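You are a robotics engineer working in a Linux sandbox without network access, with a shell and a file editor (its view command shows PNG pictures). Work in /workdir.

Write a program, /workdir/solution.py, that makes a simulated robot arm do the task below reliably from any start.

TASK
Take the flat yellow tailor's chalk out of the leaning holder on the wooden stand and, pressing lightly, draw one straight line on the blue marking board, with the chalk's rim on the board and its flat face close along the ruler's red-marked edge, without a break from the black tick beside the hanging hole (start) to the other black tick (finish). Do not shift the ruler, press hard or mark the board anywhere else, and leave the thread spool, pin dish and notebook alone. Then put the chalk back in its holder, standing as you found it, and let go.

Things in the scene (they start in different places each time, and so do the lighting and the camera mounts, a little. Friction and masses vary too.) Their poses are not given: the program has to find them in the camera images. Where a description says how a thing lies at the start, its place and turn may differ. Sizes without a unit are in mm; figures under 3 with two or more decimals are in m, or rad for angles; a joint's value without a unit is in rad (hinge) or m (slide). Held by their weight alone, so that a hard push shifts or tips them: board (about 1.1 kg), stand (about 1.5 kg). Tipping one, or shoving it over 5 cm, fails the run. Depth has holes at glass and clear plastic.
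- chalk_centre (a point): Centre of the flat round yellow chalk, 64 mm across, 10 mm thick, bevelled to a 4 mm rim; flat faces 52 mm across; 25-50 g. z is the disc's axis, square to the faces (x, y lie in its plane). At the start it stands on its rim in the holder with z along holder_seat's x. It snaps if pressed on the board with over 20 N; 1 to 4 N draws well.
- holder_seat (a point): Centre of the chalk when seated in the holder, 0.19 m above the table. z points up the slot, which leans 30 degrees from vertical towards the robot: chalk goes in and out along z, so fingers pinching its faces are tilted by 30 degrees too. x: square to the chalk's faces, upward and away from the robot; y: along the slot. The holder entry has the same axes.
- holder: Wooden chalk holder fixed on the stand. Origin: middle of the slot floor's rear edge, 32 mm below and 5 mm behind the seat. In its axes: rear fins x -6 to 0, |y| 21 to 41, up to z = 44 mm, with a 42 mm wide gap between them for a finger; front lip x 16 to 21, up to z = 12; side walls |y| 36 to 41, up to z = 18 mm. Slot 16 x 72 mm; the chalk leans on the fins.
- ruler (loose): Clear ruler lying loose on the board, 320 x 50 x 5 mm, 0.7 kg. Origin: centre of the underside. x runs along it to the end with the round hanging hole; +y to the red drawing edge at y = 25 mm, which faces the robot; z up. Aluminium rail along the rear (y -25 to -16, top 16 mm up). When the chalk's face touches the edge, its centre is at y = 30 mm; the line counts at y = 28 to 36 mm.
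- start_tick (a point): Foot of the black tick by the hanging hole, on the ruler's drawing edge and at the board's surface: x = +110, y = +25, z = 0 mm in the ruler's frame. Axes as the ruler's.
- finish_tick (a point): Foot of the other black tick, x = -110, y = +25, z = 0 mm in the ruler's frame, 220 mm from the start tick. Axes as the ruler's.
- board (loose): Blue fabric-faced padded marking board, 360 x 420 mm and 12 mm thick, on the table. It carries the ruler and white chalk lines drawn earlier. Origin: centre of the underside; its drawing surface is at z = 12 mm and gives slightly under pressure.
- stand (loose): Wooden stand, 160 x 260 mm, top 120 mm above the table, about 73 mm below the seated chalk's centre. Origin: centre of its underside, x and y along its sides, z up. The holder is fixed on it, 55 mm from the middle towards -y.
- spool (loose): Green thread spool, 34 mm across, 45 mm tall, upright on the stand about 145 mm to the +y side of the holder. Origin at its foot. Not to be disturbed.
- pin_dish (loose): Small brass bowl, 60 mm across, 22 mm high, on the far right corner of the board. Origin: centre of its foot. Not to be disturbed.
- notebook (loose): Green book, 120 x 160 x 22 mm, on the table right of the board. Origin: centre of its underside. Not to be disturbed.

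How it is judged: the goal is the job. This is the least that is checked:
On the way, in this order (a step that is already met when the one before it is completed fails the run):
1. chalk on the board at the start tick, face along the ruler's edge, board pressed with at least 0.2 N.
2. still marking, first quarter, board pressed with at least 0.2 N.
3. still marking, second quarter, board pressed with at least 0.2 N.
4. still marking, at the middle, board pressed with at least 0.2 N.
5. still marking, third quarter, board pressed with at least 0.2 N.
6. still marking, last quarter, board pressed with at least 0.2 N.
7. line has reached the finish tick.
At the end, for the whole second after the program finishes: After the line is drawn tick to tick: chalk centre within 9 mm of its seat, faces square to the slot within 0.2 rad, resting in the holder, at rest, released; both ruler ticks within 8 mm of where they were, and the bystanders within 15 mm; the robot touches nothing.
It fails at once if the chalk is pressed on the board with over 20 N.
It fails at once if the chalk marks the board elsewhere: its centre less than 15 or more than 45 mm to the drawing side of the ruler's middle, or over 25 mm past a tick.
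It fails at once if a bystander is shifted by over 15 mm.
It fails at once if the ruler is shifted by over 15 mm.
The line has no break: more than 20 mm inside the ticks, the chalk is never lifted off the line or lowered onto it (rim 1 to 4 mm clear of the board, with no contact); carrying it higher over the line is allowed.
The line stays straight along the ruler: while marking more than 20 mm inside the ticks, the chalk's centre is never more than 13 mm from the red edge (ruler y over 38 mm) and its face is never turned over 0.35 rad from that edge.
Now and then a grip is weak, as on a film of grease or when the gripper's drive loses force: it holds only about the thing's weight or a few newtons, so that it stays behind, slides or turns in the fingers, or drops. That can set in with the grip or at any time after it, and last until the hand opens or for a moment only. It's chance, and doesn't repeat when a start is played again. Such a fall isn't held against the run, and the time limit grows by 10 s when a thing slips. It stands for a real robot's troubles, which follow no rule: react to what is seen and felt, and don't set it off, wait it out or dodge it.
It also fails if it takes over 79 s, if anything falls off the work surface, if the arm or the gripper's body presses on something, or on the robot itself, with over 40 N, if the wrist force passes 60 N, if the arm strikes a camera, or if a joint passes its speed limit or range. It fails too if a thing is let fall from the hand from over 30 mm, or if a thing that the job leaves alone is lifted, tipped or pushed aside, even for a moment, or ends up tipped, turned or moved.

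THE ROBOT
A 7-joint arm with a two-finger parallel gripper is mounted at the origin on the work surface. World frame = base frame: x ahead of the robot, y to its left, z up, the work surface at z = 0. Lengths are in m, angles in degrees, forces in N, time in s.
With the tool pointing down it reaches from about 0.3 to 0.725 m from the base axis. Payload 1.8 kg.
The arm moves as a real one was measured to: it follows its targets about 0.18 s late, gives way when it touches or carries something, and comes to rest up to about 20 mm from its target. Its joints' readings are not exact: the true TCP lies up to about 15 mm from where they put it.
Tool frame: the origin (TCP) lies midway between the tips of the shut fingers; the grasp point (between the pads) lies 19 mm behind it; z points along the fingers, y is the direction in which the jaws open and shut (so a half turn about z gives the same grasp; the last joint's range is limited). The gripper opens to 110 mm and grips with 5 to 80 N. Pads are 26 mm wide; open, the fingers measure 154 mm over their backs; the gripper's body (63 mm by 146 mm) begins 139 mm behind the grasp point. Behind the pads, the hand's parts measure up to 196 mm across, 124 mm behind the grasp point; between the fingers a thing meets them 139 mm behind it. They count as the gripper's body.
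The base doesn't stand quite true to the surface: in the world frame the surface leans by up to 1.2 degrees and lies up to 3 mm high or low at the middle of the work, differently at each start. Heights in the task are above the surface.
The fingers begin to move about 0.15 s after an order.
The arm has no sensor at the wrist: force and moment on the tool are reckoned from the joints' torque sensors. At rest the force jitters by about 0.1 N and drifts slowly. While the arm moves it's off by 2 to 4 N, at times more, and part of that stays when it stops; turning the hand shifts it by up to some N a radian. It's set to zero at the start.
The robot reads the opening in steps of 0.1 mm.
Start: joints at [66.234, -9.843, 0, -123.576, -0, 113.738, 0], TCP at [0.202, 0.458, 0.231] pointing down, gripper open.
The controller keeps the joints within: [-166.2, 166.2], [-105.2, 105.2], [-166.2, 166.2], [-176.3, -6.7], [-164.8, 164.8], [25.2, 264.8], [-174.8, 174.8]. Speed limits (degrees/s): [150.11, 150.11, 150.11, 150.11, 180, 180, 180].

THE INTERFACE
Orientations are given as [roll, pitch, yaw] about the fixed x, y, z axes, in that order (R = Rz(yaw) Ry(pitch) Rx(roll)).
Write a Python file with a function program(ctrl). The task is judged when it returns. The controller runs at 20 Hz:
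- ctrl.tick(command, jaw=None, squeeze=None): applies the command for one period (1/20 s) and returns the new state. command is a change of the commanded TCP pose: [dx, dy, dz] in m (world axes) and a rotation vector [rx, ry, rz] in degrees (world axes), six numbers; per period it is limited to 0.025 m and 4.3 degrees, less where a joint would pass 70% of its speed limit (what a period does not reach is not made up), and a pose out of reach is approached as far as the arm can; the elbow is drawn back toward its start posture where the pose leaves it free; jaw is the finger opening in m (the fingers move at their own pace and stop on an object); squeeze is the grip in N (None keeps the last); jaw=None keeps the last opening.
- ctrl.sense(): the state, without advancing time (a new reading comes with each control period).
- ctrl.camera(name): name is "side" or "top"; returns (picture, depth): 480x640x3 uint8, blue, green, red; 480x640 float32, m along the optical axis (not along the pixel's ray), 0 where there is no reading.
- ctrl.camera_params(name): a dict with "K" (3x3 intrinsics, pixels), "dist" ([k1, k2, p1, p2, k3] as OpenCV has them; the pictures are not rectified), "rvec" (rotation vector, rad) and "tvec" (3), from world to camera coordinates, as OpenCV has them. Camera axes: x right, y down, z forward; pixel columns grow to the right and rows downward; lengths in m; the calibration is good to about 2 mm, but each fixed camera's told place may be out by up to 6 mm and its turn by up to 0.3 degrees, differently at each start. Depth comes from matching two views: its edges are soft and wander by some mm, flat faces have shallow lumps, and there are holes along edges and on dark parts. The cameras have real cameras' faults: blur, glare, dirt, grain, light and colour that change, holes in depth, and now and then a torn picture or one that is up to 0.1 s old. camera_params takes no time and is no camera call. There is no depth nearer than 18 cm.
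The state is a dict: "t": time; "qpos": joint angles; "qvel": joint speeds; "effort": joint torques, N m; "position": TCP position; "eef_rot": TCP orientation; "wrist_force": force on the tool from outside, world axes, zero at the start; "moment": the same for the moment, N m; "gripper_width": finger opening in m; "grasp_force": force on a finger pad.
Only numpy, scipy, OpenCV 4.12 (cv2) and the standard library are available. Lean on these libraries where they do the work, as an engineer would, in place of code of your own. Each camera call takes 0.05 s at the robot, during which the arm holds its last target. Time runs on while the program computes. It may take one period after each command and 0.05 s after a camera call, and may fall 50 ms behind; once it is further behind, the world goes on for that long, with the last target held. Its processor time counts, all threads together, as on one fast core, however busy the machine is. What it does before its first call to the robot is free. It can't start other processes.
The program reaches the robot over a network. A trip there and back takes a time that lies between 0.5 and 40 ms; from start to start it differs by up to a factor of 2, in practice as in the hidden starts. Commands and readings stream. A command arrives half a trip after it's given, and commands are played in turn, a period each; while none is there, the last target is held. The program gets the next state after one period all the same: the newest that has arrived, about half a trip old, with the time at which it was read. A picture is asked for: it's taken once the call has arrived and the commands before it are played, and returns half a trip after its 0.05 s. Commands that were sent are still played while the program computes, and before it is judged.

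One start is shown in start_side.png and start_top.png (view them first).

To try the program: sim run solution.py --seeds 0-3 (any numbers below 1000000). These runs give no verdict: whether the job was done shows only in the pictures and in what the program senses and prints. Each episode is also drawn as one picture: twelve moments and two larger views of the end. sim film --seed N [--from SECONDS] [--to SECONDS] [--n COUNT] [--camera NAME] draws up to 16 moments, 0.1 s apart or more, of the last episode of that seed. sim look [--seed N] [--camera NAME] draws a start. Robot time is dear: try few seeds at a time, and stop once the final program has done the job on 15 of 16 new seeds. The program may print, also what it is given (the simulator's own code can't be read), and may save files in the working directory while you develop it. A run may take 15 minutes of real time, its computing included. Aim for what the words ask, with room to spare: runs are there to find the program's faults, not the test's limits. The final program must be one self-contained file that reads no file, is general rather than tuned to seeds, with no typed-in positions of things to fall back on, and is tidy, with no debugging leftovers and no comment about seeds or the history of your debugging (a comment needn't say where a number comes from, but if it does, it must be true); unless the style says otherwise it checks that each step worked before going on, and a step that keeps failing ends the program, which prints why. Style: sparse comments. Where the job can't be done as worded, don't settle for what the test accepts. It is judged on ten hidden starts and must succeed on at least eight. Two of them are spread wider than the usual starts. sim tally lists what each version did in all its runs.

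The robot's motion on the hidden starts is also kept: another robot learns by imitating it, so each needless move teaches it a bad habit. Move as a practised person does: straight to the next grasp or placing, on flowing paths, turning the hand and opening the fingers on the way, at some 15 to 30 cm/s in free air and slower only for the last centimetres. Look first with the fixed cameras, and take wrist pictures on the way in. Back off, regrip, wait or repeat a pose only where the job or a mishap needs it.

View /workdir/start_side.png

View /workdir/start_top.png

```bash
cd /workdir; ls -la; sim --help; nproc; python3 -V
```

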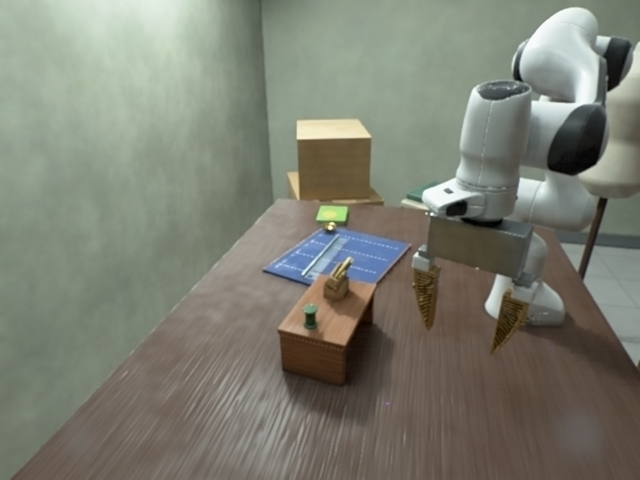

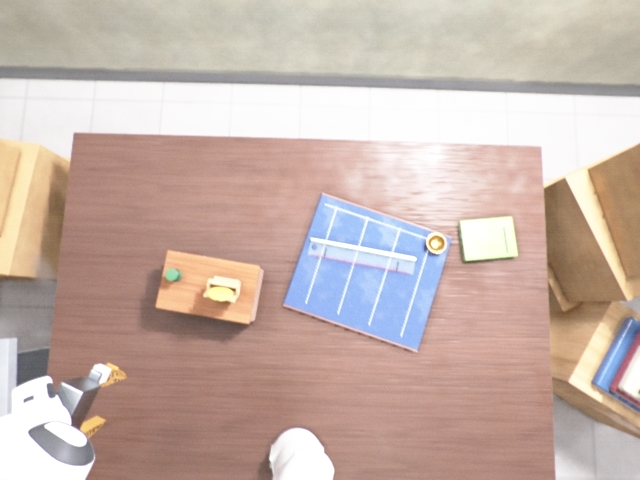

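```text
total 668
drwxr-xr-x  3 agent agent   4096 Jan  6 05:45 .
drwxr-xr-x 23 root  root    4096 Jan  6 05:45 ..
drwxr-xr-x  2 agent agent   4096 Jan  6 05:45 pics
-rw-r--r--  1 agent agent 317542 Jan  1  1970 start_side.png
-rw-r--r--  1 agent agent 350348 Jan  1  1970 start_top.png
usage: sim [-h] {run,look,film,tally} ...

positional arguments:
  {run,look,film,tally}

options:
  -h, --help            show this help message and exit
4
Python 3.13.15
```

```bash
cd /workdir; sim run --help; sim look --help; sim film --help; sim tally --help; ls pics; python3 -c "import matplotlib; print('mpl')"; pip list 2>/dev/null
```

```text
usage: sim run [-h] [--seeds SEEDS] [--film] program

positional arguments:
  program

options:
  -h, --help     show this help message and exit
  --seeds SEEDS
  --film
usage: sim look [-h] [--seed SEED] [--camera CAMERA]

options:
  -h, --help       show this help message and exit
  --seed SEED
  --camera CAMERA
usage: sim film [-h] [--seed SEED] [--from START] [--to STOP] [--n N]
                [--camera CAMERA]

options:
  -h, --help       show this help message and exit
  --seed SEED
  --from START
  --to STOP
  --n N
  --camera CAMERA
usage: sim tally [-h] [program]

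positional arguments:
  program

options:
  -h, --help  show this help message and exit
Traceback (most recent call last):
  File "<string>", line 1, in <module>
    import matplotlib; print('mpl')
    ^^^^^^^^^^^^^^^^^
ModuleNotFoundError: No module named 'matplotlib'
```

```bash
cd /workdir; mkdir -p dev data; cat > dev/grab.py <<'E'
import numpy as np, pickle, time, os
def program(ctrl):
    s=ctrl.sense()
    d={'s':s}
    for c in ('top','side'):
        d[c+'_p']=ctrl.camera_params(c)
        d[c]=[ctrl.camera(c) for _ in range(6)]
    print(s, ctrl.sense()['t'])
    print(d['top_p'],d['side_p'])
    n=len(os.listdir('data'))
    pickle.dump(d,open('data/g_%d_%d.pk'%(n,os.getpid()),'wb'))
    print('saved',n,os.getpid())
E
time sim run dev/grab.py --seeds 0-7; ls -la data pics
```

```text
seed 0: ran (2.07 s)
  peaks (forces smoothed over 0.04 s; joint_speed as a share of its limit): {'wrist_N': 0.04, 'joint_speed': 0.0}
  printed:
    {'t': 0.0, 'qpos': array([ 6.62336947e+01, -9.62349818e+00,  4.36567640e-04, -1.23627447e+02,
           -1.88357280e-05,  1.13742390e+02,  4.38010318e-04]), 'qvel': array([-0.21065337, -0.05353314, -0.14032687,  0.02884148,  0.11114737,
            0.32589056,  0.02773337]), 'effort': array([ -0.14747314, -28.07350298,  -0.32923685,  25.4834084 ,
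             0.72508168,   2.70796131,   0.0363624 ]), 'position': array([0.20120739, 0.45693454, 0.22880093]), 'eef_rot': array([179.99990781,   0.26155917,  66.23369436]), 'wrist_force': array([0., 0., 0.]), 'moment': array([-0.00350505, -0.00226719, -0.00527215]), 'grasp_force': 0.0, 'gripper_width': 0.110515} 0.7583
    {'K': array([[430.63,   0.  , 314.25],
           [  0.  , 430.56, 244.6 ],
           [  0.  ,   0.  ,   1.  ]]), 'dist': array([-0.04981,  0.05189, -0.00034,  0.00079, -0.01515]), 'rvec': array([ 2.1320027 , -2.14916044,  0.14900247]), 'tvec': array([-0.04159346,  0.59800218,  1.23256337])} {'K': array([[422.92,   0.  , 319.5 ],
           [  0.  , 422.92, 239.5 ],
           [  0.  ,   0.  ,   1.  ]]), 'dist': array([-0.05,  0.06,  0.  ,  0.  ,  0.  ]), 'rvec': array([ 0.35364352, -2.52745749,  1.59883401]), 'tvec': array([0.55044784, 0.21200678, 1.15841831])}
    saved 3 887
seed 1: ran (2.05 s)
  peaks (forces smoothed over 0.04 s; joint_speed as a share of its limit): {'wrist_N': 0.06, 'joint_speed': 0.0}
  printed:
    {'t': 0.0, 'qpos': array([ 6.62339750e+01, -9.62342010e+00,  6.06862669e-05, -1.23627390e+02,
            6.57238647e-05,  1.13743034e+02, -1.18787375e-04]), 'qvel': array([-0.1688395 , -0.01035173,  0.23116489,  0.17344797,  0.12963415,
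            0.16464639,  0.0938029 ]), 'effort': array([ -0.42915388, -27.53380448,  -0.65233064,  25.61980628,
             0.7296828 ,   2.76980744,   0.03545242]), 'position': array([0.20120931, 0.45693828, 0.22880169]), 'eef_rot': array([-179.99994956,    0.26093636,   66.2341271 ]), 'wrist_force': array([0., 0., 0.]), 'moment': array([ 0.00520261, -0.01190332,  0.00352172]), 'grasp_force': 0.0, 'gripper_width': 0.110515} 0.75
    {'K': array([[430.63,   0.  , 314.25],
           [  0.  , 430.56, 244.6 ],
           [  0.  ,   0.  ,   1.  ]]), 'dist': array([-0.04981,  0.05189, -0.00034,  0.00079, -0.01515]), 'rvec': array([ 2.12646167, -2.16982998,  0.14944831]), 'tvec': array([-0.01856032,  0.59552701,  1.25718568])} {'K': array([[422.92,   0.  , 319.5 ],
           [  0.  , 422.92, 239.5 ],
           [  0.  ,   0.  ,   1.  ]]), 'dist': array([-0.05,  0.06,  0.  ,  0.  ,  0.  ]), 'rvec': array([ 0.31075982, -2.52958616,  1.59622411]), 'tvec': array([0.55833483, 0.19182405, 1.18321727])}
    saved 2 892
seed 2: ran (2.07 s)
  peaks (forces smoothed over 0.04 s; joint_speed as a share of its limit): {'wrist_N': 0.04, 'joint_speed': 0.0}
  printed:
    {'t': 0.0, 'qpos': array([ 6.62343388e+01, -9.62311783e+00,  2.40264347e-04, -1.23627490e+02,
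           -2.36675405e-04,  1.13743419e+02,  7.26950273e-05]), 'qvel': array([ 0.12632044,  0.0612493 ,  0.1384551 , -0.14002494,  0.11007805,
            0.03842563,  0.02498183]), 'effort': array([-7.82206391e-02, -2.81905832e+01, -2.66054943e-01,  2.54552231e+01,
            7.32754453e-01,  2.69633582e+00,  1.72836901e-02]), 'position': array([0.20120684, 0.45694051, 0.22879882]), 'eef_rot': array([179.9997433 ,   0.26095341,  66.2345981 ]), 'wrist_force': array([0., 0., 0.]), 'moment': array([ 0.00131026,  0.0068357 , -0.00372298]), 'grasp_force': 0.0, 'gripper_width': 0.110515} 0.7667
    {'K': array([[430.63,   0.  , 314.25],
           [  0.  , 430.56, 244.6 ],
           [  0.  ,   0.  ,   1.  ]]), 'dist': array([-0.04981,  0.05189, -0.00034,  0.00079, -0.01515]), 'rvec': array([ 2.16189209, -2.1289049 ,  0.17964978]), 'tvec': array([-0.05548866,  0.59924019,  1.25104981])} {'K': array([[422.92,   0.  , 319.5 ],
           [  0.  , 422.92, 239.5 ],
           [  0.  ,   0.  ,   1.  ]]), 'dist': array([-0.05,  0.06,  0.  ,  0.  ,  0.  ]), 'rvec': array([ 0.34320101, -2.53077379,  1.56627553]), 'tvec': array([0.56424326, 0.20730891, 1.18655796])}
    saved 1 888
seed 3: ran (2.14 s, 0.07 s of it while the program computed)
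  peaks (forces smoothed over 0.04 s; joint_speed as a share of its limit): {'wrist_N': 0.07, 'joint_speed': 0.0}
  printed:
    {'t': 0.0, 'qpos': array([ 6.62340772e+01, -9.62303553e+00, -4.58636896e-05, -1.23627324e+02,
            4.51686838e-04,  1.13742995e+02,  1.49235129e-04]), 'qvel': array([ 0.01468036,  0.09169597, -0.05222591, -0.10960928, -0.00797793,
           -0.11777793,  0.00188161]), 'effort': array([  0.43349556, -28.15570098,   0.31594427,  25.4429971 ,
             0.76371361,   2.7086907 ,   0.03935906]), 'position': array([0.20120738, 0.45693865, 0.22879883]), 'eef_rot': array([-179.99958039,    0.26129348,   66.23370089]), 'wrist_force': array([0., 0., 0.]), 'moment': array([-0.00346256, -0.00481358, -0.00736081]), 'grasp_force': 0.0, 'gripper_width': 0.110515} 0.7583
    {'K': array([[430.63,   0.  , 314.25],
           [  0.  , 430.56, 244.6 ],
           [  0.  ,   0.  ,   1.  ]]), 'dist': array([-0.04981,  0.05189, -0.00034,  0.00079, -0.01515]), 'rvec': array([ 2.16491385, -2.1165711 ,  0.13852962]), 'tvec': array([-0.03228804,  0.57390178,  1.25711022])} {'K': array([[422.92,   0.  , 319.5 ],
           [  0.  , 422.92, 239.5 ],
           [  0.  ,   0.  ,   1.  ]]), 'dist': array([-0.05,  0.06,  0.  ,  0.  ,  0.  ]), 'rvec': array([ 0.31787405, -2.48609175,  1.62919955]), 'tvec': array([0.53599016, 0.20928826, 1.17381686])}
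    saved 0 891
seed 4: ran (2.08 s)
  peaks (forces smoothed over 0.04 s; joint_speed as a share of its limit): {'wrist_N': 0.05, 'joint_speed': 0.0}
  printed:
    {'t': 0.0, 'qpos': array([ 6.62340431e+01, -9.62336352e+00,  1.48564393e-04, -1.23626879e+02,
            1.24895645e-04,  1.13742850e+02, -4.62807644e-04]), 'qvel': array([-0.05194773, -0.10746328, -0.07337786,  0.05899786,  0.09336723,
           -0.04241321,  0.00687644]), 'effort': array([-2.79349320e-01, -2.75581779e+01, -5.06591191e-01,  2.56054775e+01,
            7.19561886e-01,  2.78852062e+00,  1.20330631e-02]), 'position': array([0.20120889, 0.45694132, 0.22880512]), 'eef_rot': array([-179.99990863,    0.26066516,   66.23460199]), 'wrist_force': array([0., 0., 0.]), 'moment': array([ 0.01367209, -0.00981987,  0.01468226]), 'grasp_force': 0.0, 'gripper_width': 0.110515} 0.775
    {'K': array([[430.63,   0.  , 314.25],
           [  0.  , 430.56, 244.6 ],
           [  0.  ,   0.  ,   1.  ]]), 'dist': array([-0.04981,  0.05189, -0.00034,  0.00079, -0.01515]), 'rvec': array([ 2.15195242, -2.12835625,  0.1459699 ]), 'tvec': array([-0.03174331,  0.59882996,  1.25996258])} {'K': array([[422.92,   0.  , 319.5 ],
           [  0.  , 422.92, 239.5 ],
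           [  0.  ,   0.  ,   1.  ]]), 'dist': array([-0.05,  0.06,  0.  ,  0.  ,  0.  ]), 'rvec': array([ 0.31229073, -2.55606602,  1.60438678]), 'tvec': array([0.53492257, 0.21433207, 1.17806509])}
    saved 4 3351
seed 5: ran (2.04 s)
  peaks (forces smoothed over 0.04 s; joint_speed as a share of its limit): {'wrist_N': 0.04, 'joint_speed': 0.0}
  printed:
    {'t': 0.0, 'qpos': array([ 6.62340900e+01, -9.62340200e+00,  7.56824358e-05, -1.23628002e+02,
            1.79751066e-04,  1.13742749e+02, -5.40649309e-04]), 'qvel': array([-0.0973661 , -0.19112916,  0.07357347, -0.00483906,  0.09432839,
           -0.24977054, -0.11527213]), 'effort': array([ -0.19598294, -28.25081112,  -0.39942713,  25.4195795 ,
             0.71210369,   2.68728644,   0.04397351]), 'position': array([0.20120521, 0.45693315, 0.22879608]), 'eef_rot': array([-179.99984597,    0.261851  ,   66.23463289]), 'wrist_force': array([0., 0., 0.]), 'moment': array([-0.00115545,  0.00309277,  0.00495774]), 'grasp_force': 0.0, 'gripper_width': 0.110515} 0.7417
    {'K': array([[430.63,   0.  , 314.25],
           [  0.  , 430.56, 244.6 ],
           [  0.  ,   0.  ,   1.  ]]), 'dist': array([-0.04981,  0.05189, -0.00034,  0.00079, -0.01515]), 'rvec': array([ 2.12958697, -2.16430922,  0.15451484]), 'tvec': array([-0.03469852,  0.58678592,  1.2444246 ])} {'K': array([[422.92,   0.  , 319.5 ],
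           [  0.  , 422.92, 239.5 ],
           [  0.  ,   0.  ,   1.  ]]), 'dist': array([-0.05,  0.06,  0.  ,  0.  ,  0.  ]), 'rvec': array([ 0.29655847, -2.51147269,  1.58052055]), 'tvec': array([0.55155279, 0.20419414, 1.17496522])}
    saved 6 3354
seed 6: ran (2.07 s)
  peaks (forces smoothed over 0.04 s; joint_speed as a share of its limit): {'wrist_N': 0.05, 'joint_speed': 0.0}
  printed:
    {'t': 0.0, 'qpos': array([ 6.62336576e+01, -9.62377523e+00,  7.31732217e-05, -1.23627496e+02,
           -3.30194899e-04,  1.13743430e+02, -5.84656768e-05]), 'qvel': array([ 0.01337787, -0.10360516, -0.03900268,  0.04710133,  0.05366061,
           -0.0553282 ,  0.01124159]), 'effort': array([-3.98243545e-01, -2.76855602e+01, -6.45404615e-01,  2.55685572e+01,
            6.97949564e-01,  2.75733948e+00,  2.33015990e-02]), 'position': array([0.20121445, 0.45693849, 0.22880451]), 'eef_rot': array([179.99968639,   0.26029057,  66.23392112]), 'wrist_force': array([0., 0., 0.]), 'moment': array([0.00601495, 0.00218891, 0.00278977]), 'grasp_force': 0.0, 'gripper_width': 0.110515} 0.7583
    {'K': array([[430.63,   0.  , 314.25],
           [  0.  , 430.56, 244.6 ],
           [  0.  ,   0.  ,   1.  ]]), 'dist': array([-0.04981,  0.05189, -0.00034,  0.00079, -0.01515]), 'rvec': array([ 2.17350292, -2.14615264,  0.12676986]), 'tvec': array([-0.05566506,  0.60006836,  1.26098273])} {'K': array([[422.92,   0.  , 319.5 ],
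           [  0.  , 422.92, 239.5 ],
           [  0.  ,   0.  ,   1.  ]]), 'dist': array([-0.05,  0.06,  0.  ,  0.  ,  0.  ]), 'rvec': array([ 0.35125813, -2.53201092,  1.63522495]), 'tvec': array([0.53240994, 0.24356653, 1.17327482])}
    saved 5 3357
seed 7: ran (2.04 s)
  peaks (forces smoothed over 0.04 s; joint_speed as a share of its limit): {'wrist_N': 0.07, 'joint_speed': 0.0}
  printed:
    {'t': 0.0, 'qpos': array([ 6.62337604e+01, -9.62295024e+00,  9.80067783e-06, -1.23628049e+02,
            1.33387311e-04,  1.13742931e+02, -6.92576517e-05]), 'qvel': array([ 0.0159571 , -0.01551833,  0.15301   , -0.14785387,  0.06512771,
            0.08662583, -0.06864151]), 'effort': array([  0.08162251, -28.33323484,  -0.13350658,  25.4434731 ,
             0.72890572,   2.66166041,   0.0379202 ]), 'position': array([0.20120852, 0.45693161, 0.22879203]), 'eef_rot': array([-179.99987947,    0.26216819,   66.23378561]), 'wrist_force': array([0., 0., 0.]), 'moment': array([-0.00734229,  0.00491702,  0.01332053]), 'grasp_force': 0.0, 'gripper_width': 0.110515} 0.7417
    {'K': array([[430.63,   0.  , 314.25],
           [  0.  , 430.56, 244.6 ],
           [  0.  ,   0.  ,   1.  ]]), 'dist': array([-0.04981,  0.05189, -0.00034,  0.00079, -0.01515]), 'rvec': array([ 2.14758378, -2.08948351,  0.1488631 ]), 'tvec': array([-0.03745659,  0.59126505,  1.22748485])} {'K': array([[422.92,   0.  , 319.5 ],
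           [  0.  , 422.92, 239.5 ],
           [  0.  ,   0.  ,   1.  ]]), 'dist': array([-0.05,  0.06,  0.  ,  0.  ,  0.  ]), 'rvec': array([ 0.29214854, -2.53091602,  1.53895024]), 'tvec': array([0.54749764, 0.16922287, 1.16643423])}
    saved 7 3360
8 run
data:
total 201640
drwxr-xr-x 2 agent agent     4096 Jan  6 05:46 .
drwxr-xr-x 5 agent agent     4096 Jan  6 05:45 ..
-rw-r--r-- 1 agent agent 25807397 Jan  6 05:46 g_0_891.pk
-rw-r--r-- 1 agent agent 25807397 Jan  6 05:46 g_1_888.pk
-rw-r--r-- 1 agent agent 25807397 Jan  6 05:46 g_2_892.pk
-rw-r--r-- 1 agent agent 25807397 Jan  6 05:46 g_3_887.pk
-rw-r--r-- 1 agent agent 25807397 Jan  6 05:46 g_4_3351.pk
-rw-r--r-- 1 agent agent 25807397 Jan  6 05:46 g_5_3357.pk
-rw-r--r-- 1 agent agent 25807397 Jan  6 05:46 g_6_3354.pk
-rw-r--r-- 1 agent agent 25807397 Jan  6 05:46 g_7_3360.pk

pics:
total 8
drwxr-xr-x 2 agent agent 4096 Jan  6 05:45 .
drwxr-xr-x 5 agent agent 4096 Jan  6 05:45 ..

real	0m28.871s
user	0m0.035s
sys	0m0.012s
```

```bash
cd /workdir; cd data; mv g_3_887.pk s0.pk; mv g_2_892.pk s1.pk; mv g_1_888.pk s2.pk; mv g_0_891.pk s3.pk; mv g_4_3351.pk s4.pk; mv g_6_3354.pk s5.pk; mv g_5_3357.pk s6.pk; mv g_7_3360.pk s7.pk; cd ..
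cat > dev/v1.py <<'E'
import pickle,cv2,numpy as np
D=[pickle.load(open(f'data/s{i}.pk','rb')) for i in range(8)]
t=[d['top'][0][0][120:400,100:580] for d in D]
cv2.imwrite('pics/a.png',np.vstack([np.hstack(t[i:i+2]) for i in range(0,8,2)]))
t=[d['side'][0][0][170:420,200:500] for d in D]
cv2.imwrite('pics/b.png',cv2.resize(np.vstack([np.hstack(t[i:i+4]) for i in range(0,8,4)]),None,fx=1.4,fy=1.4,interpolation=cv2.INTER_CUBIC))
d=D[0]
im=np.mean([x[0] for x in d['top']],0).astype(np.uint8)
cv2.imwrite('pics/c.png',cv2.resize(im[170:370,140:470],None,fx=5,fy=5,interpolation=cv2.INTER_CUBIC))
E
python3 dev/v1.py
```

View /workdir/pics/a.png

View /workdir/pics/b.png

View /workdir/pics/c.png

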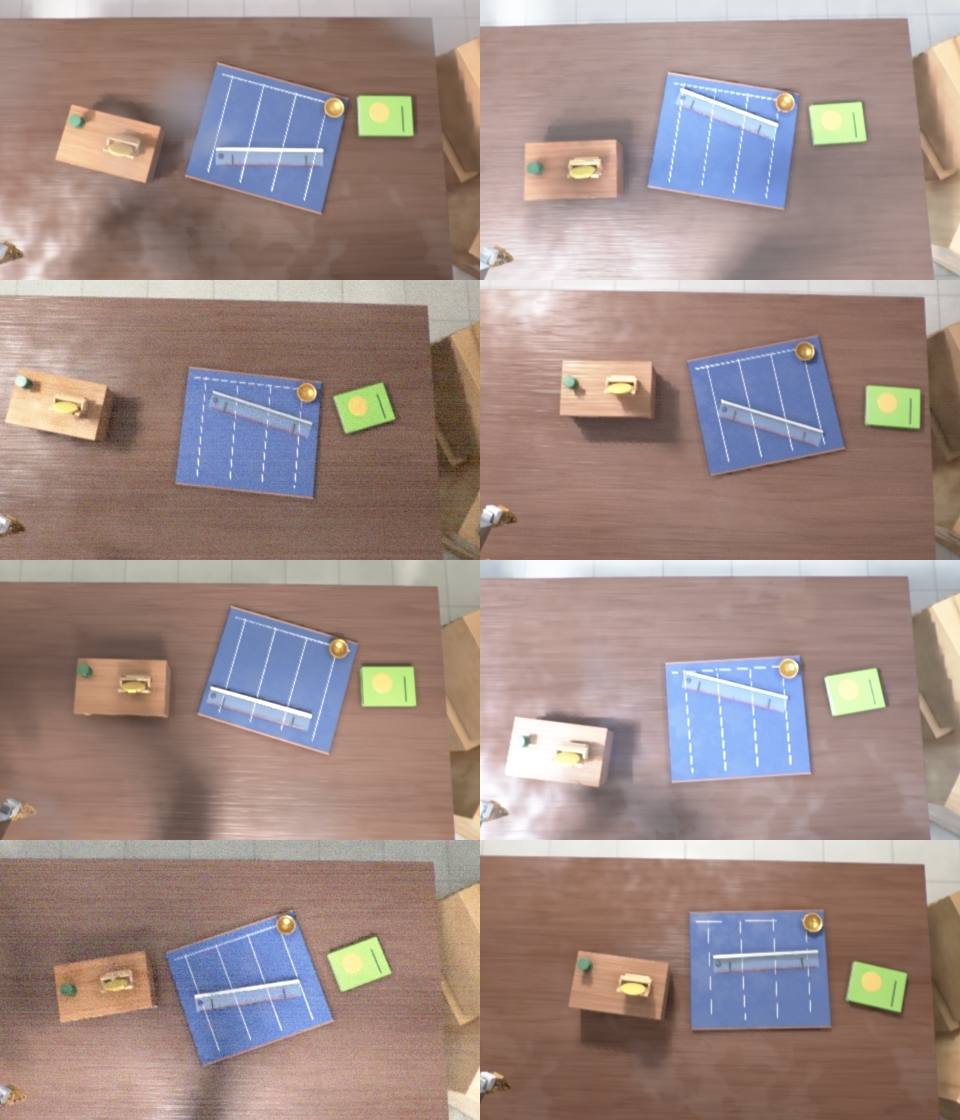

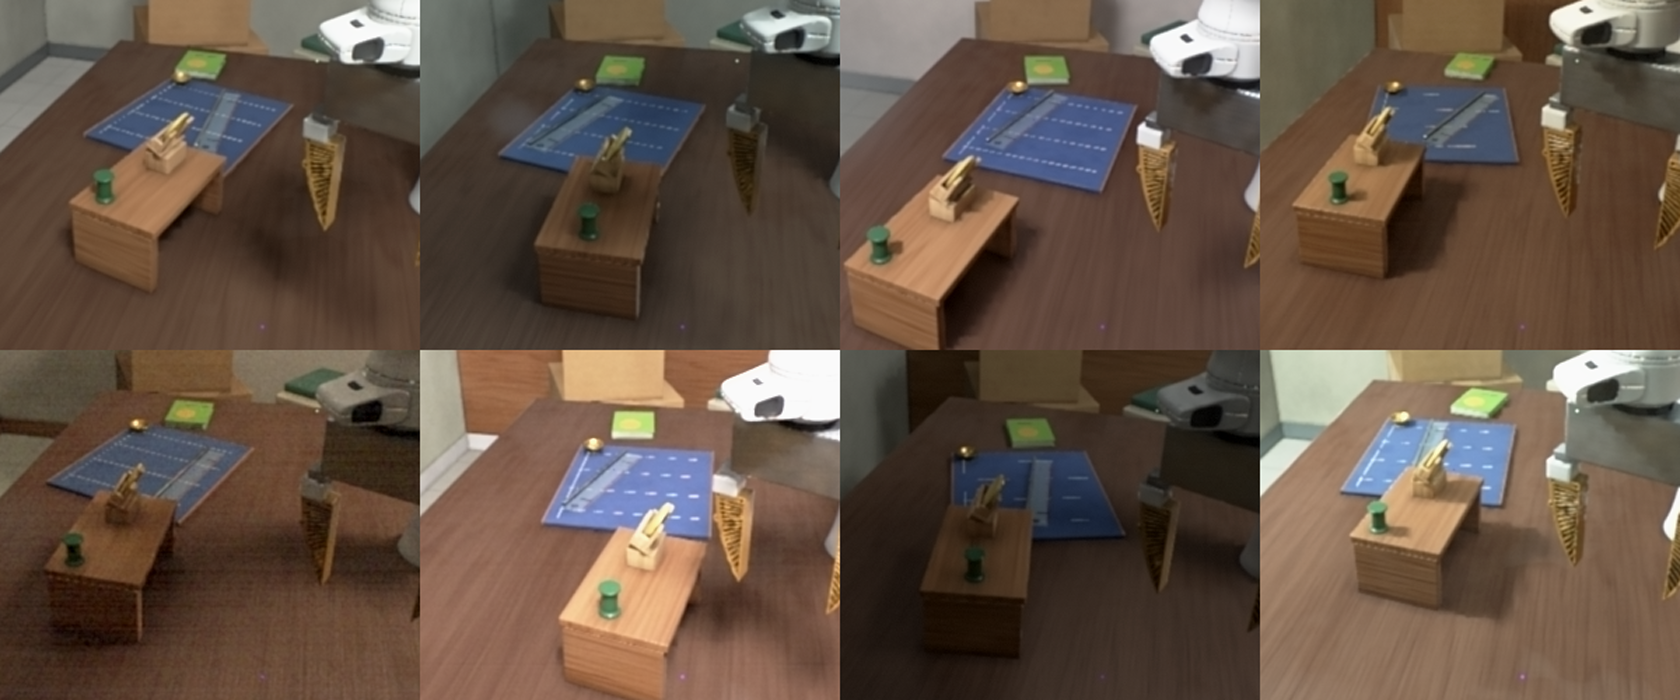

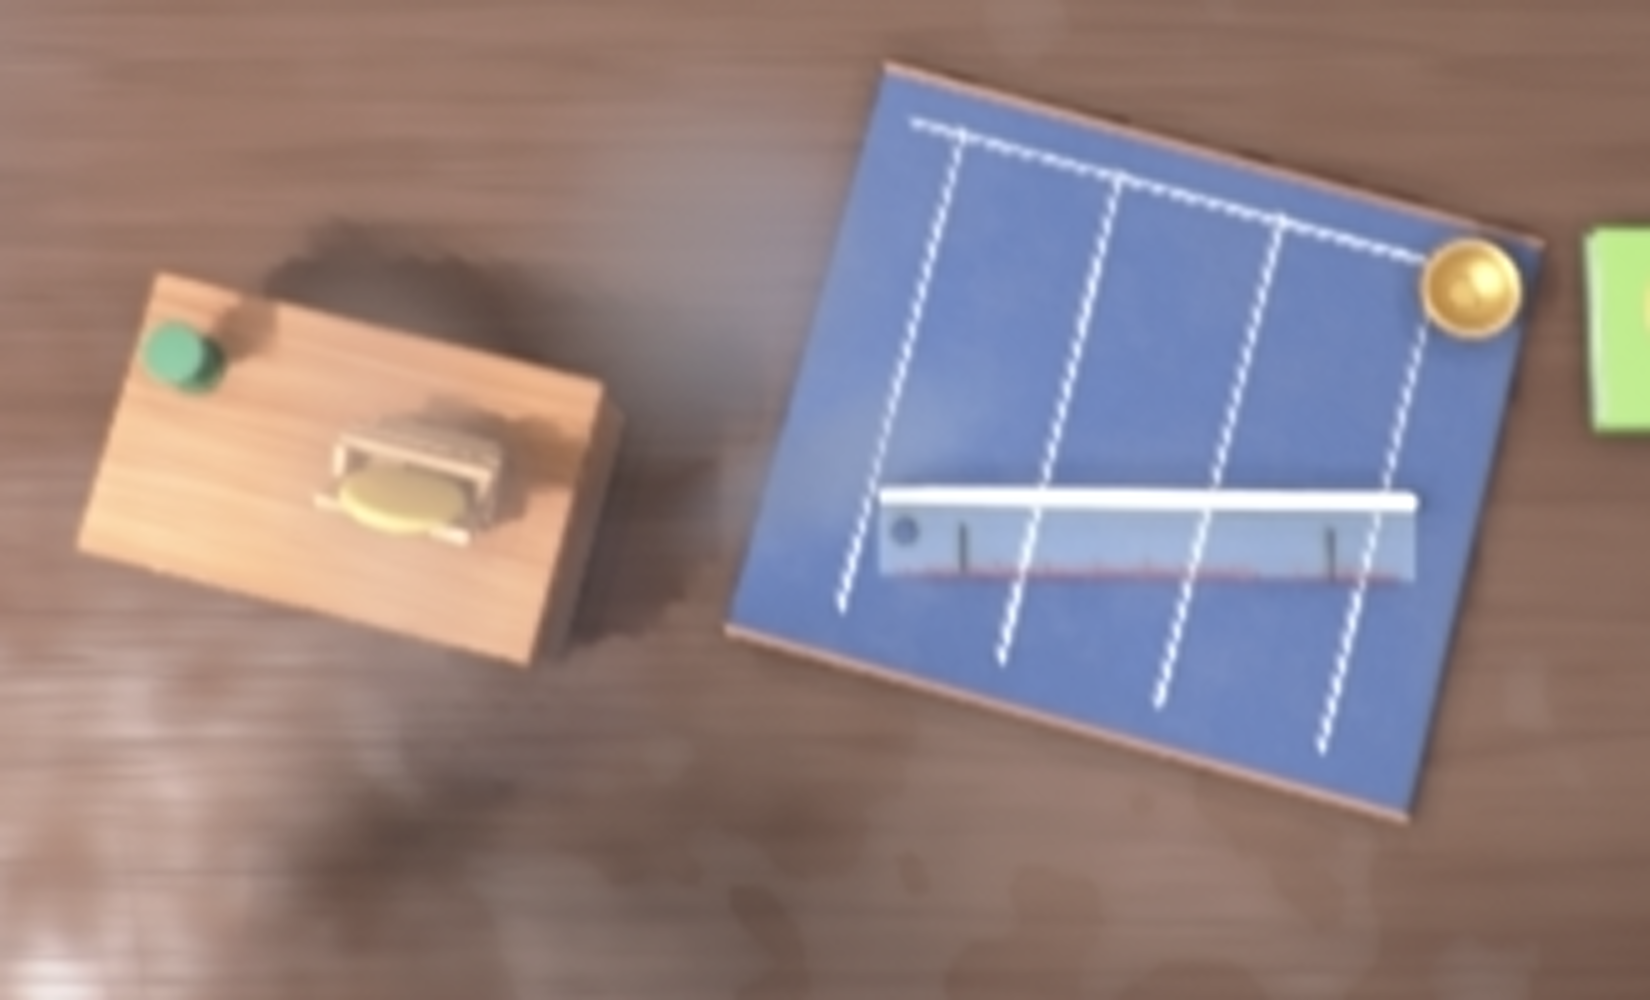

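```bash
cd /workdir; cat > dev/v2.py <<'E'
import pickle,cv2,numpy as np
D=[pickle.load(open(f'data/s{i}.pk','rb')) for i in range(8)]
def cloud(p,dep):
    u,v=np.meshgrid(np.arange(640.),np.arange(480.))
    n=cv2.undistortPoints(np.dstack([u,v]).reshape(-1,1,2),p['K'],p['dist']).reshape(480,640,2)
    R=cv2.Rodrigues(p['rvec'])[0]
    return (np.dstack([n,np.ones((480,640))])*dep[...,None]-p['tvec'])@R
rows=[]
for i,d in enumerate(D):
    o=[]
    for c in('top','side'):
        p=d[c+'_p'];R=cv2.Rodrigues(p['rvec'])[0]
        dd=np.array([x[1] for x in d[c]]);ok=dd>0
        dep=dd.sum(0)/np.maximum(ok.sum(0),1)
        P=cloud(p,dep)
        m=(dep>0)&(abs(P[...,2])<.03)&(P[...,0]>.2)&(P[...,0]<.85)&(abs(P[...,1])<.6)
        Q=P[m];A=np.c_[Q[:,0]-.5,Q[:,1],np.ones(len(Q))];k=np.ones(len(Q),bool)
        for _ in range(8):
            w=np.linalg.lstsq(A[k],Q[k,2],rcond=None)[0];r=Q[:,2]-A@w;k=abs(r)<2*r[k].std()
        print(i,c,(-R.T@p['tvec']).round(3),'plane',(w*1000).round(1),'rms',r[k].std().round(4),'temporal',np.median(dd.std(0)[m]).round(4))
        z=P[...,2]-((P[...,0]-.5)*w[0]+P[...,1]*w[1]+w[2])
        v=cv2.applyColorMap((((z+.02)%.06)/.06*255).astype(np.uint8),cv2.COLORMAP_JET);v[dep==0]=0
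        o.append(v[150:400,100:520] if c=='top' else v[170:420,200:620])
    if i<3: rows.append(np.hstack(o))
cv2.imwrite('pics/a.png',cv2.resize(np.vstack(rows),None,fx=2,fy=2,interpolation=cv2.INTER_NEAREST))
E
python3 dev/v2.py
```

View /workdir/pics/a.png

```text
0 top [ 0.41  -0.057  1.307] plane [-1.  12.4  1. ] rms 0.0014 temporal 0.0028
0 side [0.288 1.069 0.681] plane [-5.9 13.3 -5.2] rms 0.0009 temporal 0.0019
1 top [ 0.414 -0.03   1.328] plane [-18.4   3.9   0. ] rms 0.0014 temporal 0.0029
1 side [0.298 1.092 0.684] plane [-19.   -2.3  -1.4] rms 0.001 temporal 0.0019
2 top [ 0.398 -0.033  1.329] plane [ 6.  14.  -2.1] rms 0.0014 temporal 0.0029
2 side [0.281 1.085 0.716] plane [ 8.3 14.7 -2.5] rms 0.0011 temporal 0.002
3 top [ 0.39  -0.039  1.326] plane [19.5  2.2  0.9] rms 0.0014 temporal 0.0028
3 side [0.254 1.097 0.665] plane [20.8  0.4 -1.2] rms 0.001 temporal 0.0019
4 top [ 0.408 -0.04   1.334] plane [-13.9  -3.7   3.3] rms 0.0015 temporal 0.0029
4 side [0.311 1.066 0.697] plane [-14.9  -0.7  -0.4] rms 0.0009 temporal 0.0019
5 top [ 0.402 -0.042  1.316] plane [-1.3 18.  -0.5] rms 0.0014 temporal 0.0028
5 side [0.27  1.076 0.704] plane [-0.7 18.7 -0.4] rms 0.001 temporal 0.0019
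6 top [ 0.448 -0.05   1.323] plane [-13.7  -1.2  10. ] rms 0.0014 temporal 0.0028
6 side [0.297 1.075 0.69 ] plane [-10.3   2.4   7.5] rms 0.001 temporal 0.0021
7 top [ 0.376 -0.062  1.309] plane [12.1 15.2 -3.9] rms 0.0014 temporal 0.0028
7 side [0.263 1.061 0.703] plane [ 8.6 15.8  2.6] rms 0.0009 temporal 0.0019
```

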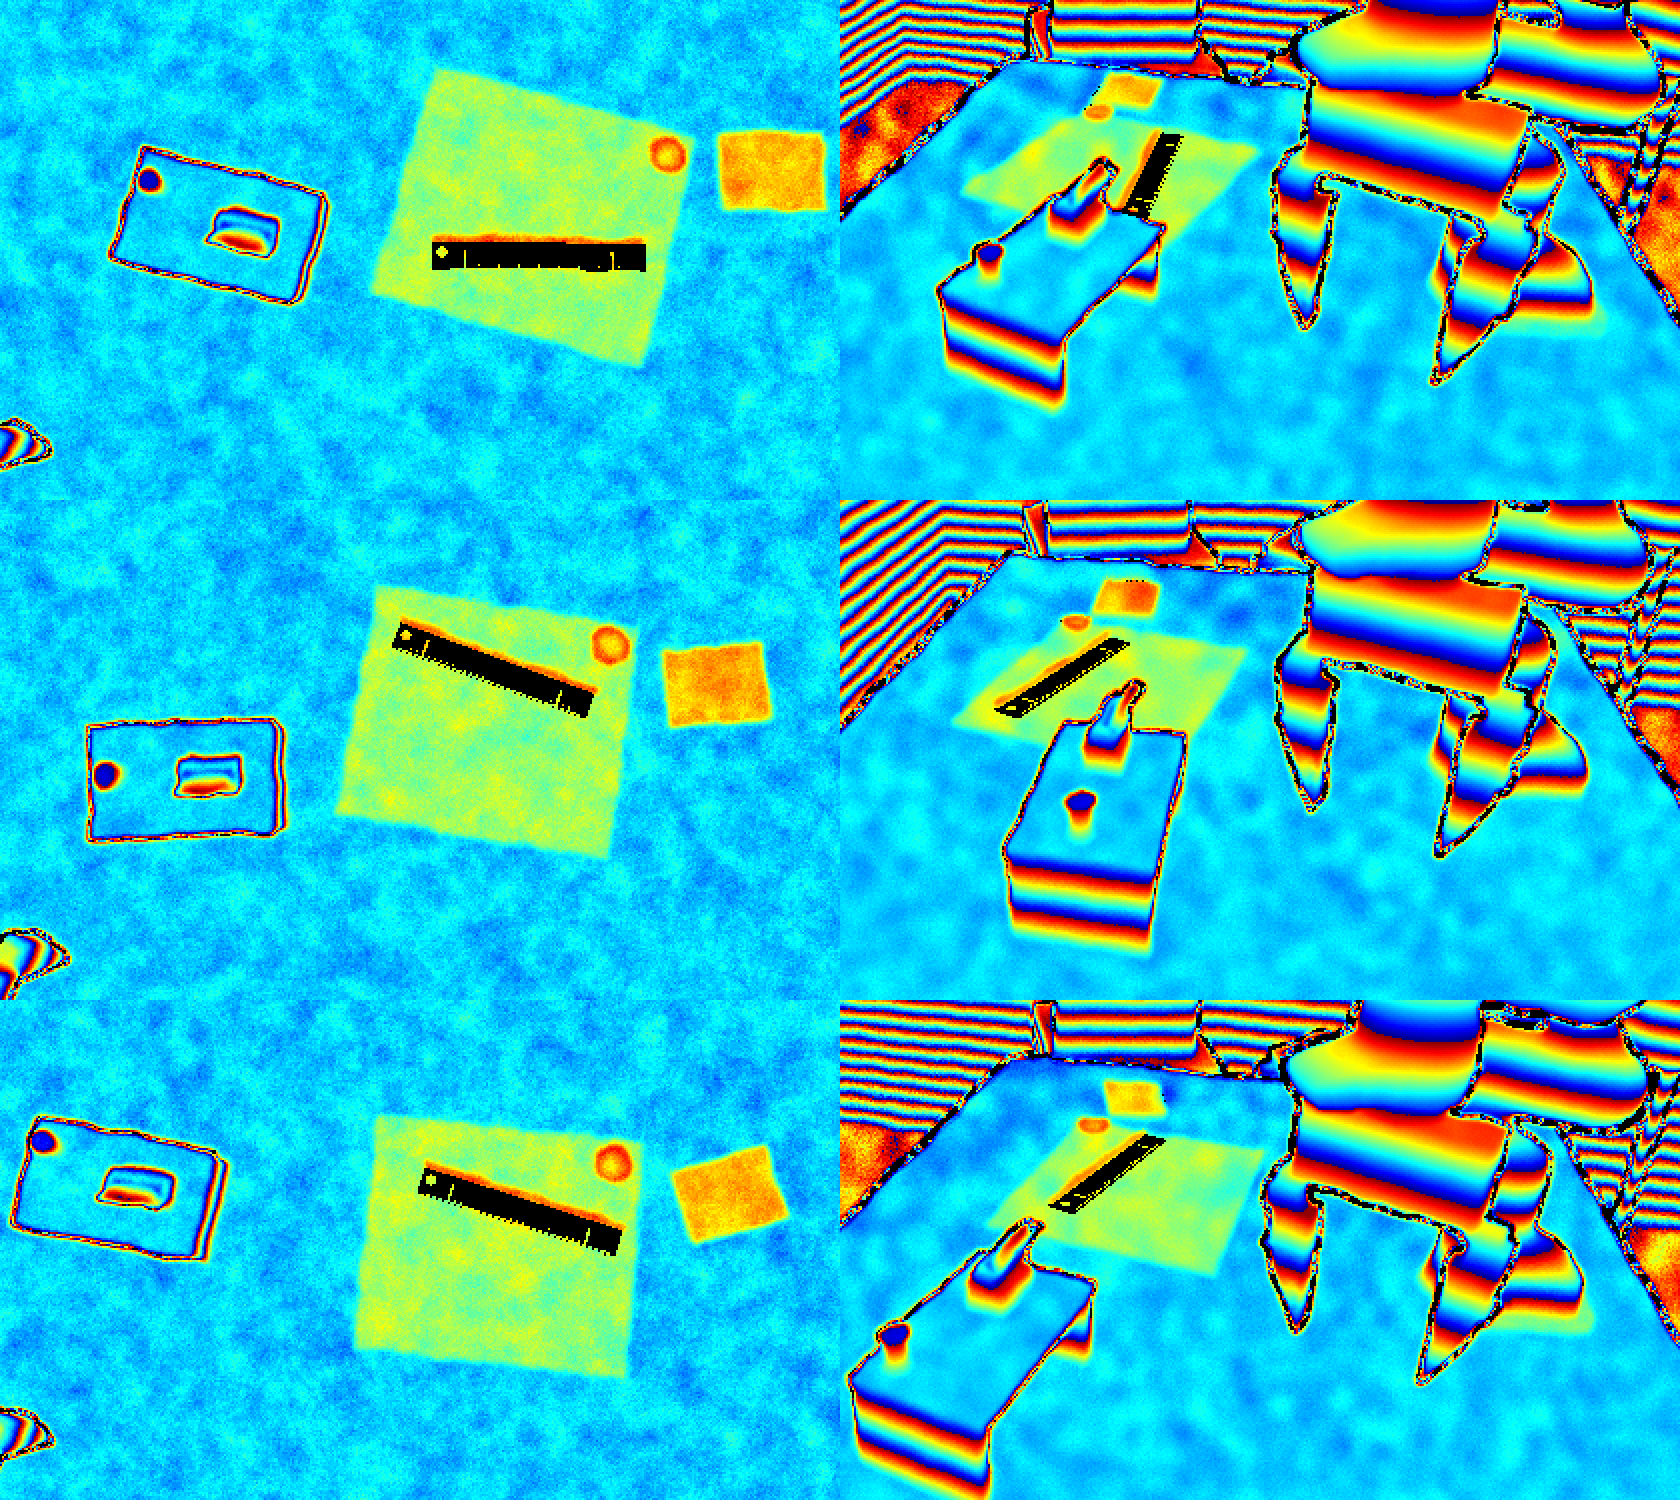

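```bash
cd /workdir; cat > dev/per.py <<'E'
import cv2
import numpy as np
from scipy.optimize import least_squares
from scipy.spatial.transform import Rotation as Rot
cv2.setNumThreads(1)
class Failure(Exception): pass
def unit(v): return v/np.linalg.norm(v)
def rotv(v): return cv2.Rodrigues(np.asarray(v,float))[0]
def rz(a): return rotv([0,0,a])

class Camera:
    def __init__(self, params):
        self.K, self.dist = params["K"], params["dist"]
        self.R = rotv(params["rvec"]); self.C = -self.R.T @ np.ravel(params["tvec"])
        mx,my = None,None
        uv = np.dstack(np.meshgrid(np.linspace(0,639,72), np.linspace(0,479,54)))
        n = cv2.undistortPoints(uv.reshape(-1,1,2), self.K, self.dist).reshape(54,72,2).astype(np.float32)
        gx,gy=np.meshgrid(np.linspace(0,71,640,dtype=np.float32),np.linspace(0,53,480,dtype=np.float32))
        uv=np.dstack(np.meshgrid(np.arange(640.),np.arange(480.)))
        n=cv2.undistortPoints(uv.reshape(-1,1,2), self.K, self.dist).reshape(480,640,2)
        self.rays = np.dstack([n, np.ones((480,640))]).astype(np.float32)
    def move(self,R,t):
        self.R=self.R@R.T; self.C=R@self.C+t
    def cloud(self, depth, win=np.s_[:,:]):
        return (self.rays[win]*depth[win][...,None])@self.R.astype(np.float32)+self.C.astype(np.float32)
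    def project(self,P):
        q=(P-self.C)@self.R.T
        x,y=q[...,0]/q[...,2],q[...,1]/q[...,2]
        k1,k2,p1,p2,k3=self.dist; r=x*x+y*y; g=1+r*(k1+r*(k2+r*k3))
        return np.stack([self.K[0,0]*(x*g+2*p1*x*y+p2*(r+2*x*x))+self.K[0,2], self.K[1,1]*(y*g+p1*(r+2*y*y)+2*p2*x*y)+self.K[1,2]],-1)
    def sample(self,img,P,interp=cv2.INTER_LINEAR):
        return cv2.remap(img,self.project(P).astype(np.float32),None,interp)

def merge(frames):
    img=np.mean([f[0] for f in frames],0,dtype=np.float32)
    d=np.array([f[1] for f in frames]); n=(d>0).sum(0)
    return img,np.where(n*2>len(frames),d.sum(0)/np.maximum(n,1),0).astype(np.float32)

def level(cam,depth):
    w=np.s_[::4,::4]
    P=cam.cloud(depth,w)[depth[w]>0]
    P=P[(abs(P[:,2])<.035)&(P[:,0]>.15)&(P[:,0]<.85)&(abs(P[:,1])<.6)]
    A=np.c_[P[:,0]-.5,P[:,1],np.ones(len(P))];k=np.ones(len(P),bool)
    for tol in (.012,.008,.005,.004,.003,.003):
        c=np.linalg.lstsq(A[k],P[k,2],rcond=None)[0];k=abs(P[:,2]-A@c)<tol
    R=rotv([-c[1],c[0],0]); o=np.array([.5,0,0])
    t=o-R@(o+[0,0,c[2]])
    cam.move(R,t)
    return R,t
def grid(pose,xs,ys,z):
    X,Y=np.meshgrid(xs,ys)
    return np.dstack([X,Y,np.full_like(X,z)])@rz(pose[2]).T+[pose[0],pose[1],0]
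def blobs(mask,least):
    n,lab,st,_=cv2.connectedComponentsWithStats(mask.astype(np.uint8))
    return [lab==i for i in range(1,n) if st[i,4]>least]
def box(xy):
    c,(w,h),a=cv2.minAreaRect(xy.astype(np.float32)); a=np.radians(a)
    if w>h: w,h,a=h,w,a+np.pi/2
    return np.array([c[0],c[1],(a+np.pi/2)%np.pi-np.pi/2]),w,h
E
cat > dev/v3.py <<'E'
import pickle,sys;sys.path.insert(0,'dev')
from per import *
rows=[];rr=[]
for i in range(8):
    d=pickle.load(open(f'data/s{i}.pk','rb'))
    cam=Camera(d['top_p']);img,dep=merge(d['top'][:4]);level(cam,dep)
    P=cam.cloud(dep)
    m=(abs(P[...,2]-.12)<.01)&(dep>0)
    for b in blobs(m,1500):
        pose,w,h=box(P[b][:,:2]);print(i,'stand',pose.round(3),round(w,4),round(h,4))
        if abs(w-.16)<.02 and abs(h-.26)<.03: sp=pose
    xs=np.arange(-.1,.1,.001);ys=np.arange(-.15,.15,.001)
    rows.append(np.hstack([cam.sample(img,grid(sp,xs,ys,.12),cv2.INTER_CUBIC),cam.sample(img,grid(sp,xs/2,ys/2-.055,.193),cv2.INTER_CUBIC)]))
    ray=cam.rays@cam.R;F=cam.C+ray*((.017-cam.C[2])/ray[...,2:])
    m=cv2.morphologyEx((dep==0).astype(np.uint8),cv2.MORPH_CLOSE,np.ones((3,3)));m=cv2.morphologyEx(m,cv2.MORPH_OPEN,np.ones((5,5)))
    for b in blobs(m,500):
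        pose,w,h=box(F[b][:,:2]);print(i,'ruler',pose.round(3),round(w,4),round(h,4))
        if abs(h-.32)<.02: rp=pose
    rp[2]+=np.pi/2
    rr.append(cam.sample(img,grid(rp,np.arange(-.19,.19,.0005),np.arange(-.05,.04,.0005),.017),cv2.INTER_CUBIC))
cv2.imwrite('pics/a.png',np.vstack([np.hstack(rows[:4]),np.hstack(rows[4:])]))
cv2.imwrite('pics/b.png',np.hstack([np.vstack(rr[:4]),np.vstack(rr[4:])]))
E
python3 dev/v3.py
```

View /workdir/pics/a.png

View /workdir/pics/b.png

```text
0 stand [ 0.539  0.25  -0.245] 0.1559 0.263
0 ruler [ 0.501 -0.21  -0.021] 0.0447 0.3245
1 stand [0.464 0.322 0.01 ] 0.157 0.2611
1 ruler [ 0.627 -0.128 -0.377] 0.0479 0.3245
2 stand [ 0.586  0.406 -0.182] 0.1569 0.2614
2 ruler [ 0.574 -0.188 -0.295] 0.0479 0.3206
3 stand [0.607 0.234 0.015] 0.157 0.2572
3 ruler [ 0.523 -0.25  -0.278] 0.0472 0.3218
3 ruler [-0.083  0.851  1.165] 0.048 0.1262
4 stand [ 0.58   0.243 -0.016] 0.1548 0.258
4 ruler [ 0.528 -0.16  -0.27 ] 0.0481 0.3245
5 stand [ 0.395  0.341 -0.142] 0.1548 0.2587
5 ruler [ 0.563 -0.164 -0.261] 0.0478 0.3231
6 stand [0.525 0.263 0.177] 0.154 0.2576
6 ruler [ 0.508 -0.151  0.155] 0.0456 0.3214
7 stand [ 0.521  0.188 -0.113] 0.1579 0.2598
7 ruler [ 0.612 -0.236  0.084] 0.0449 0.3223
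[ WARN:0@1.604] global loadsave.cpp:1063 imwrite_ Unsupported depth image for selected encoder is fallbacked to CV_8U.
```

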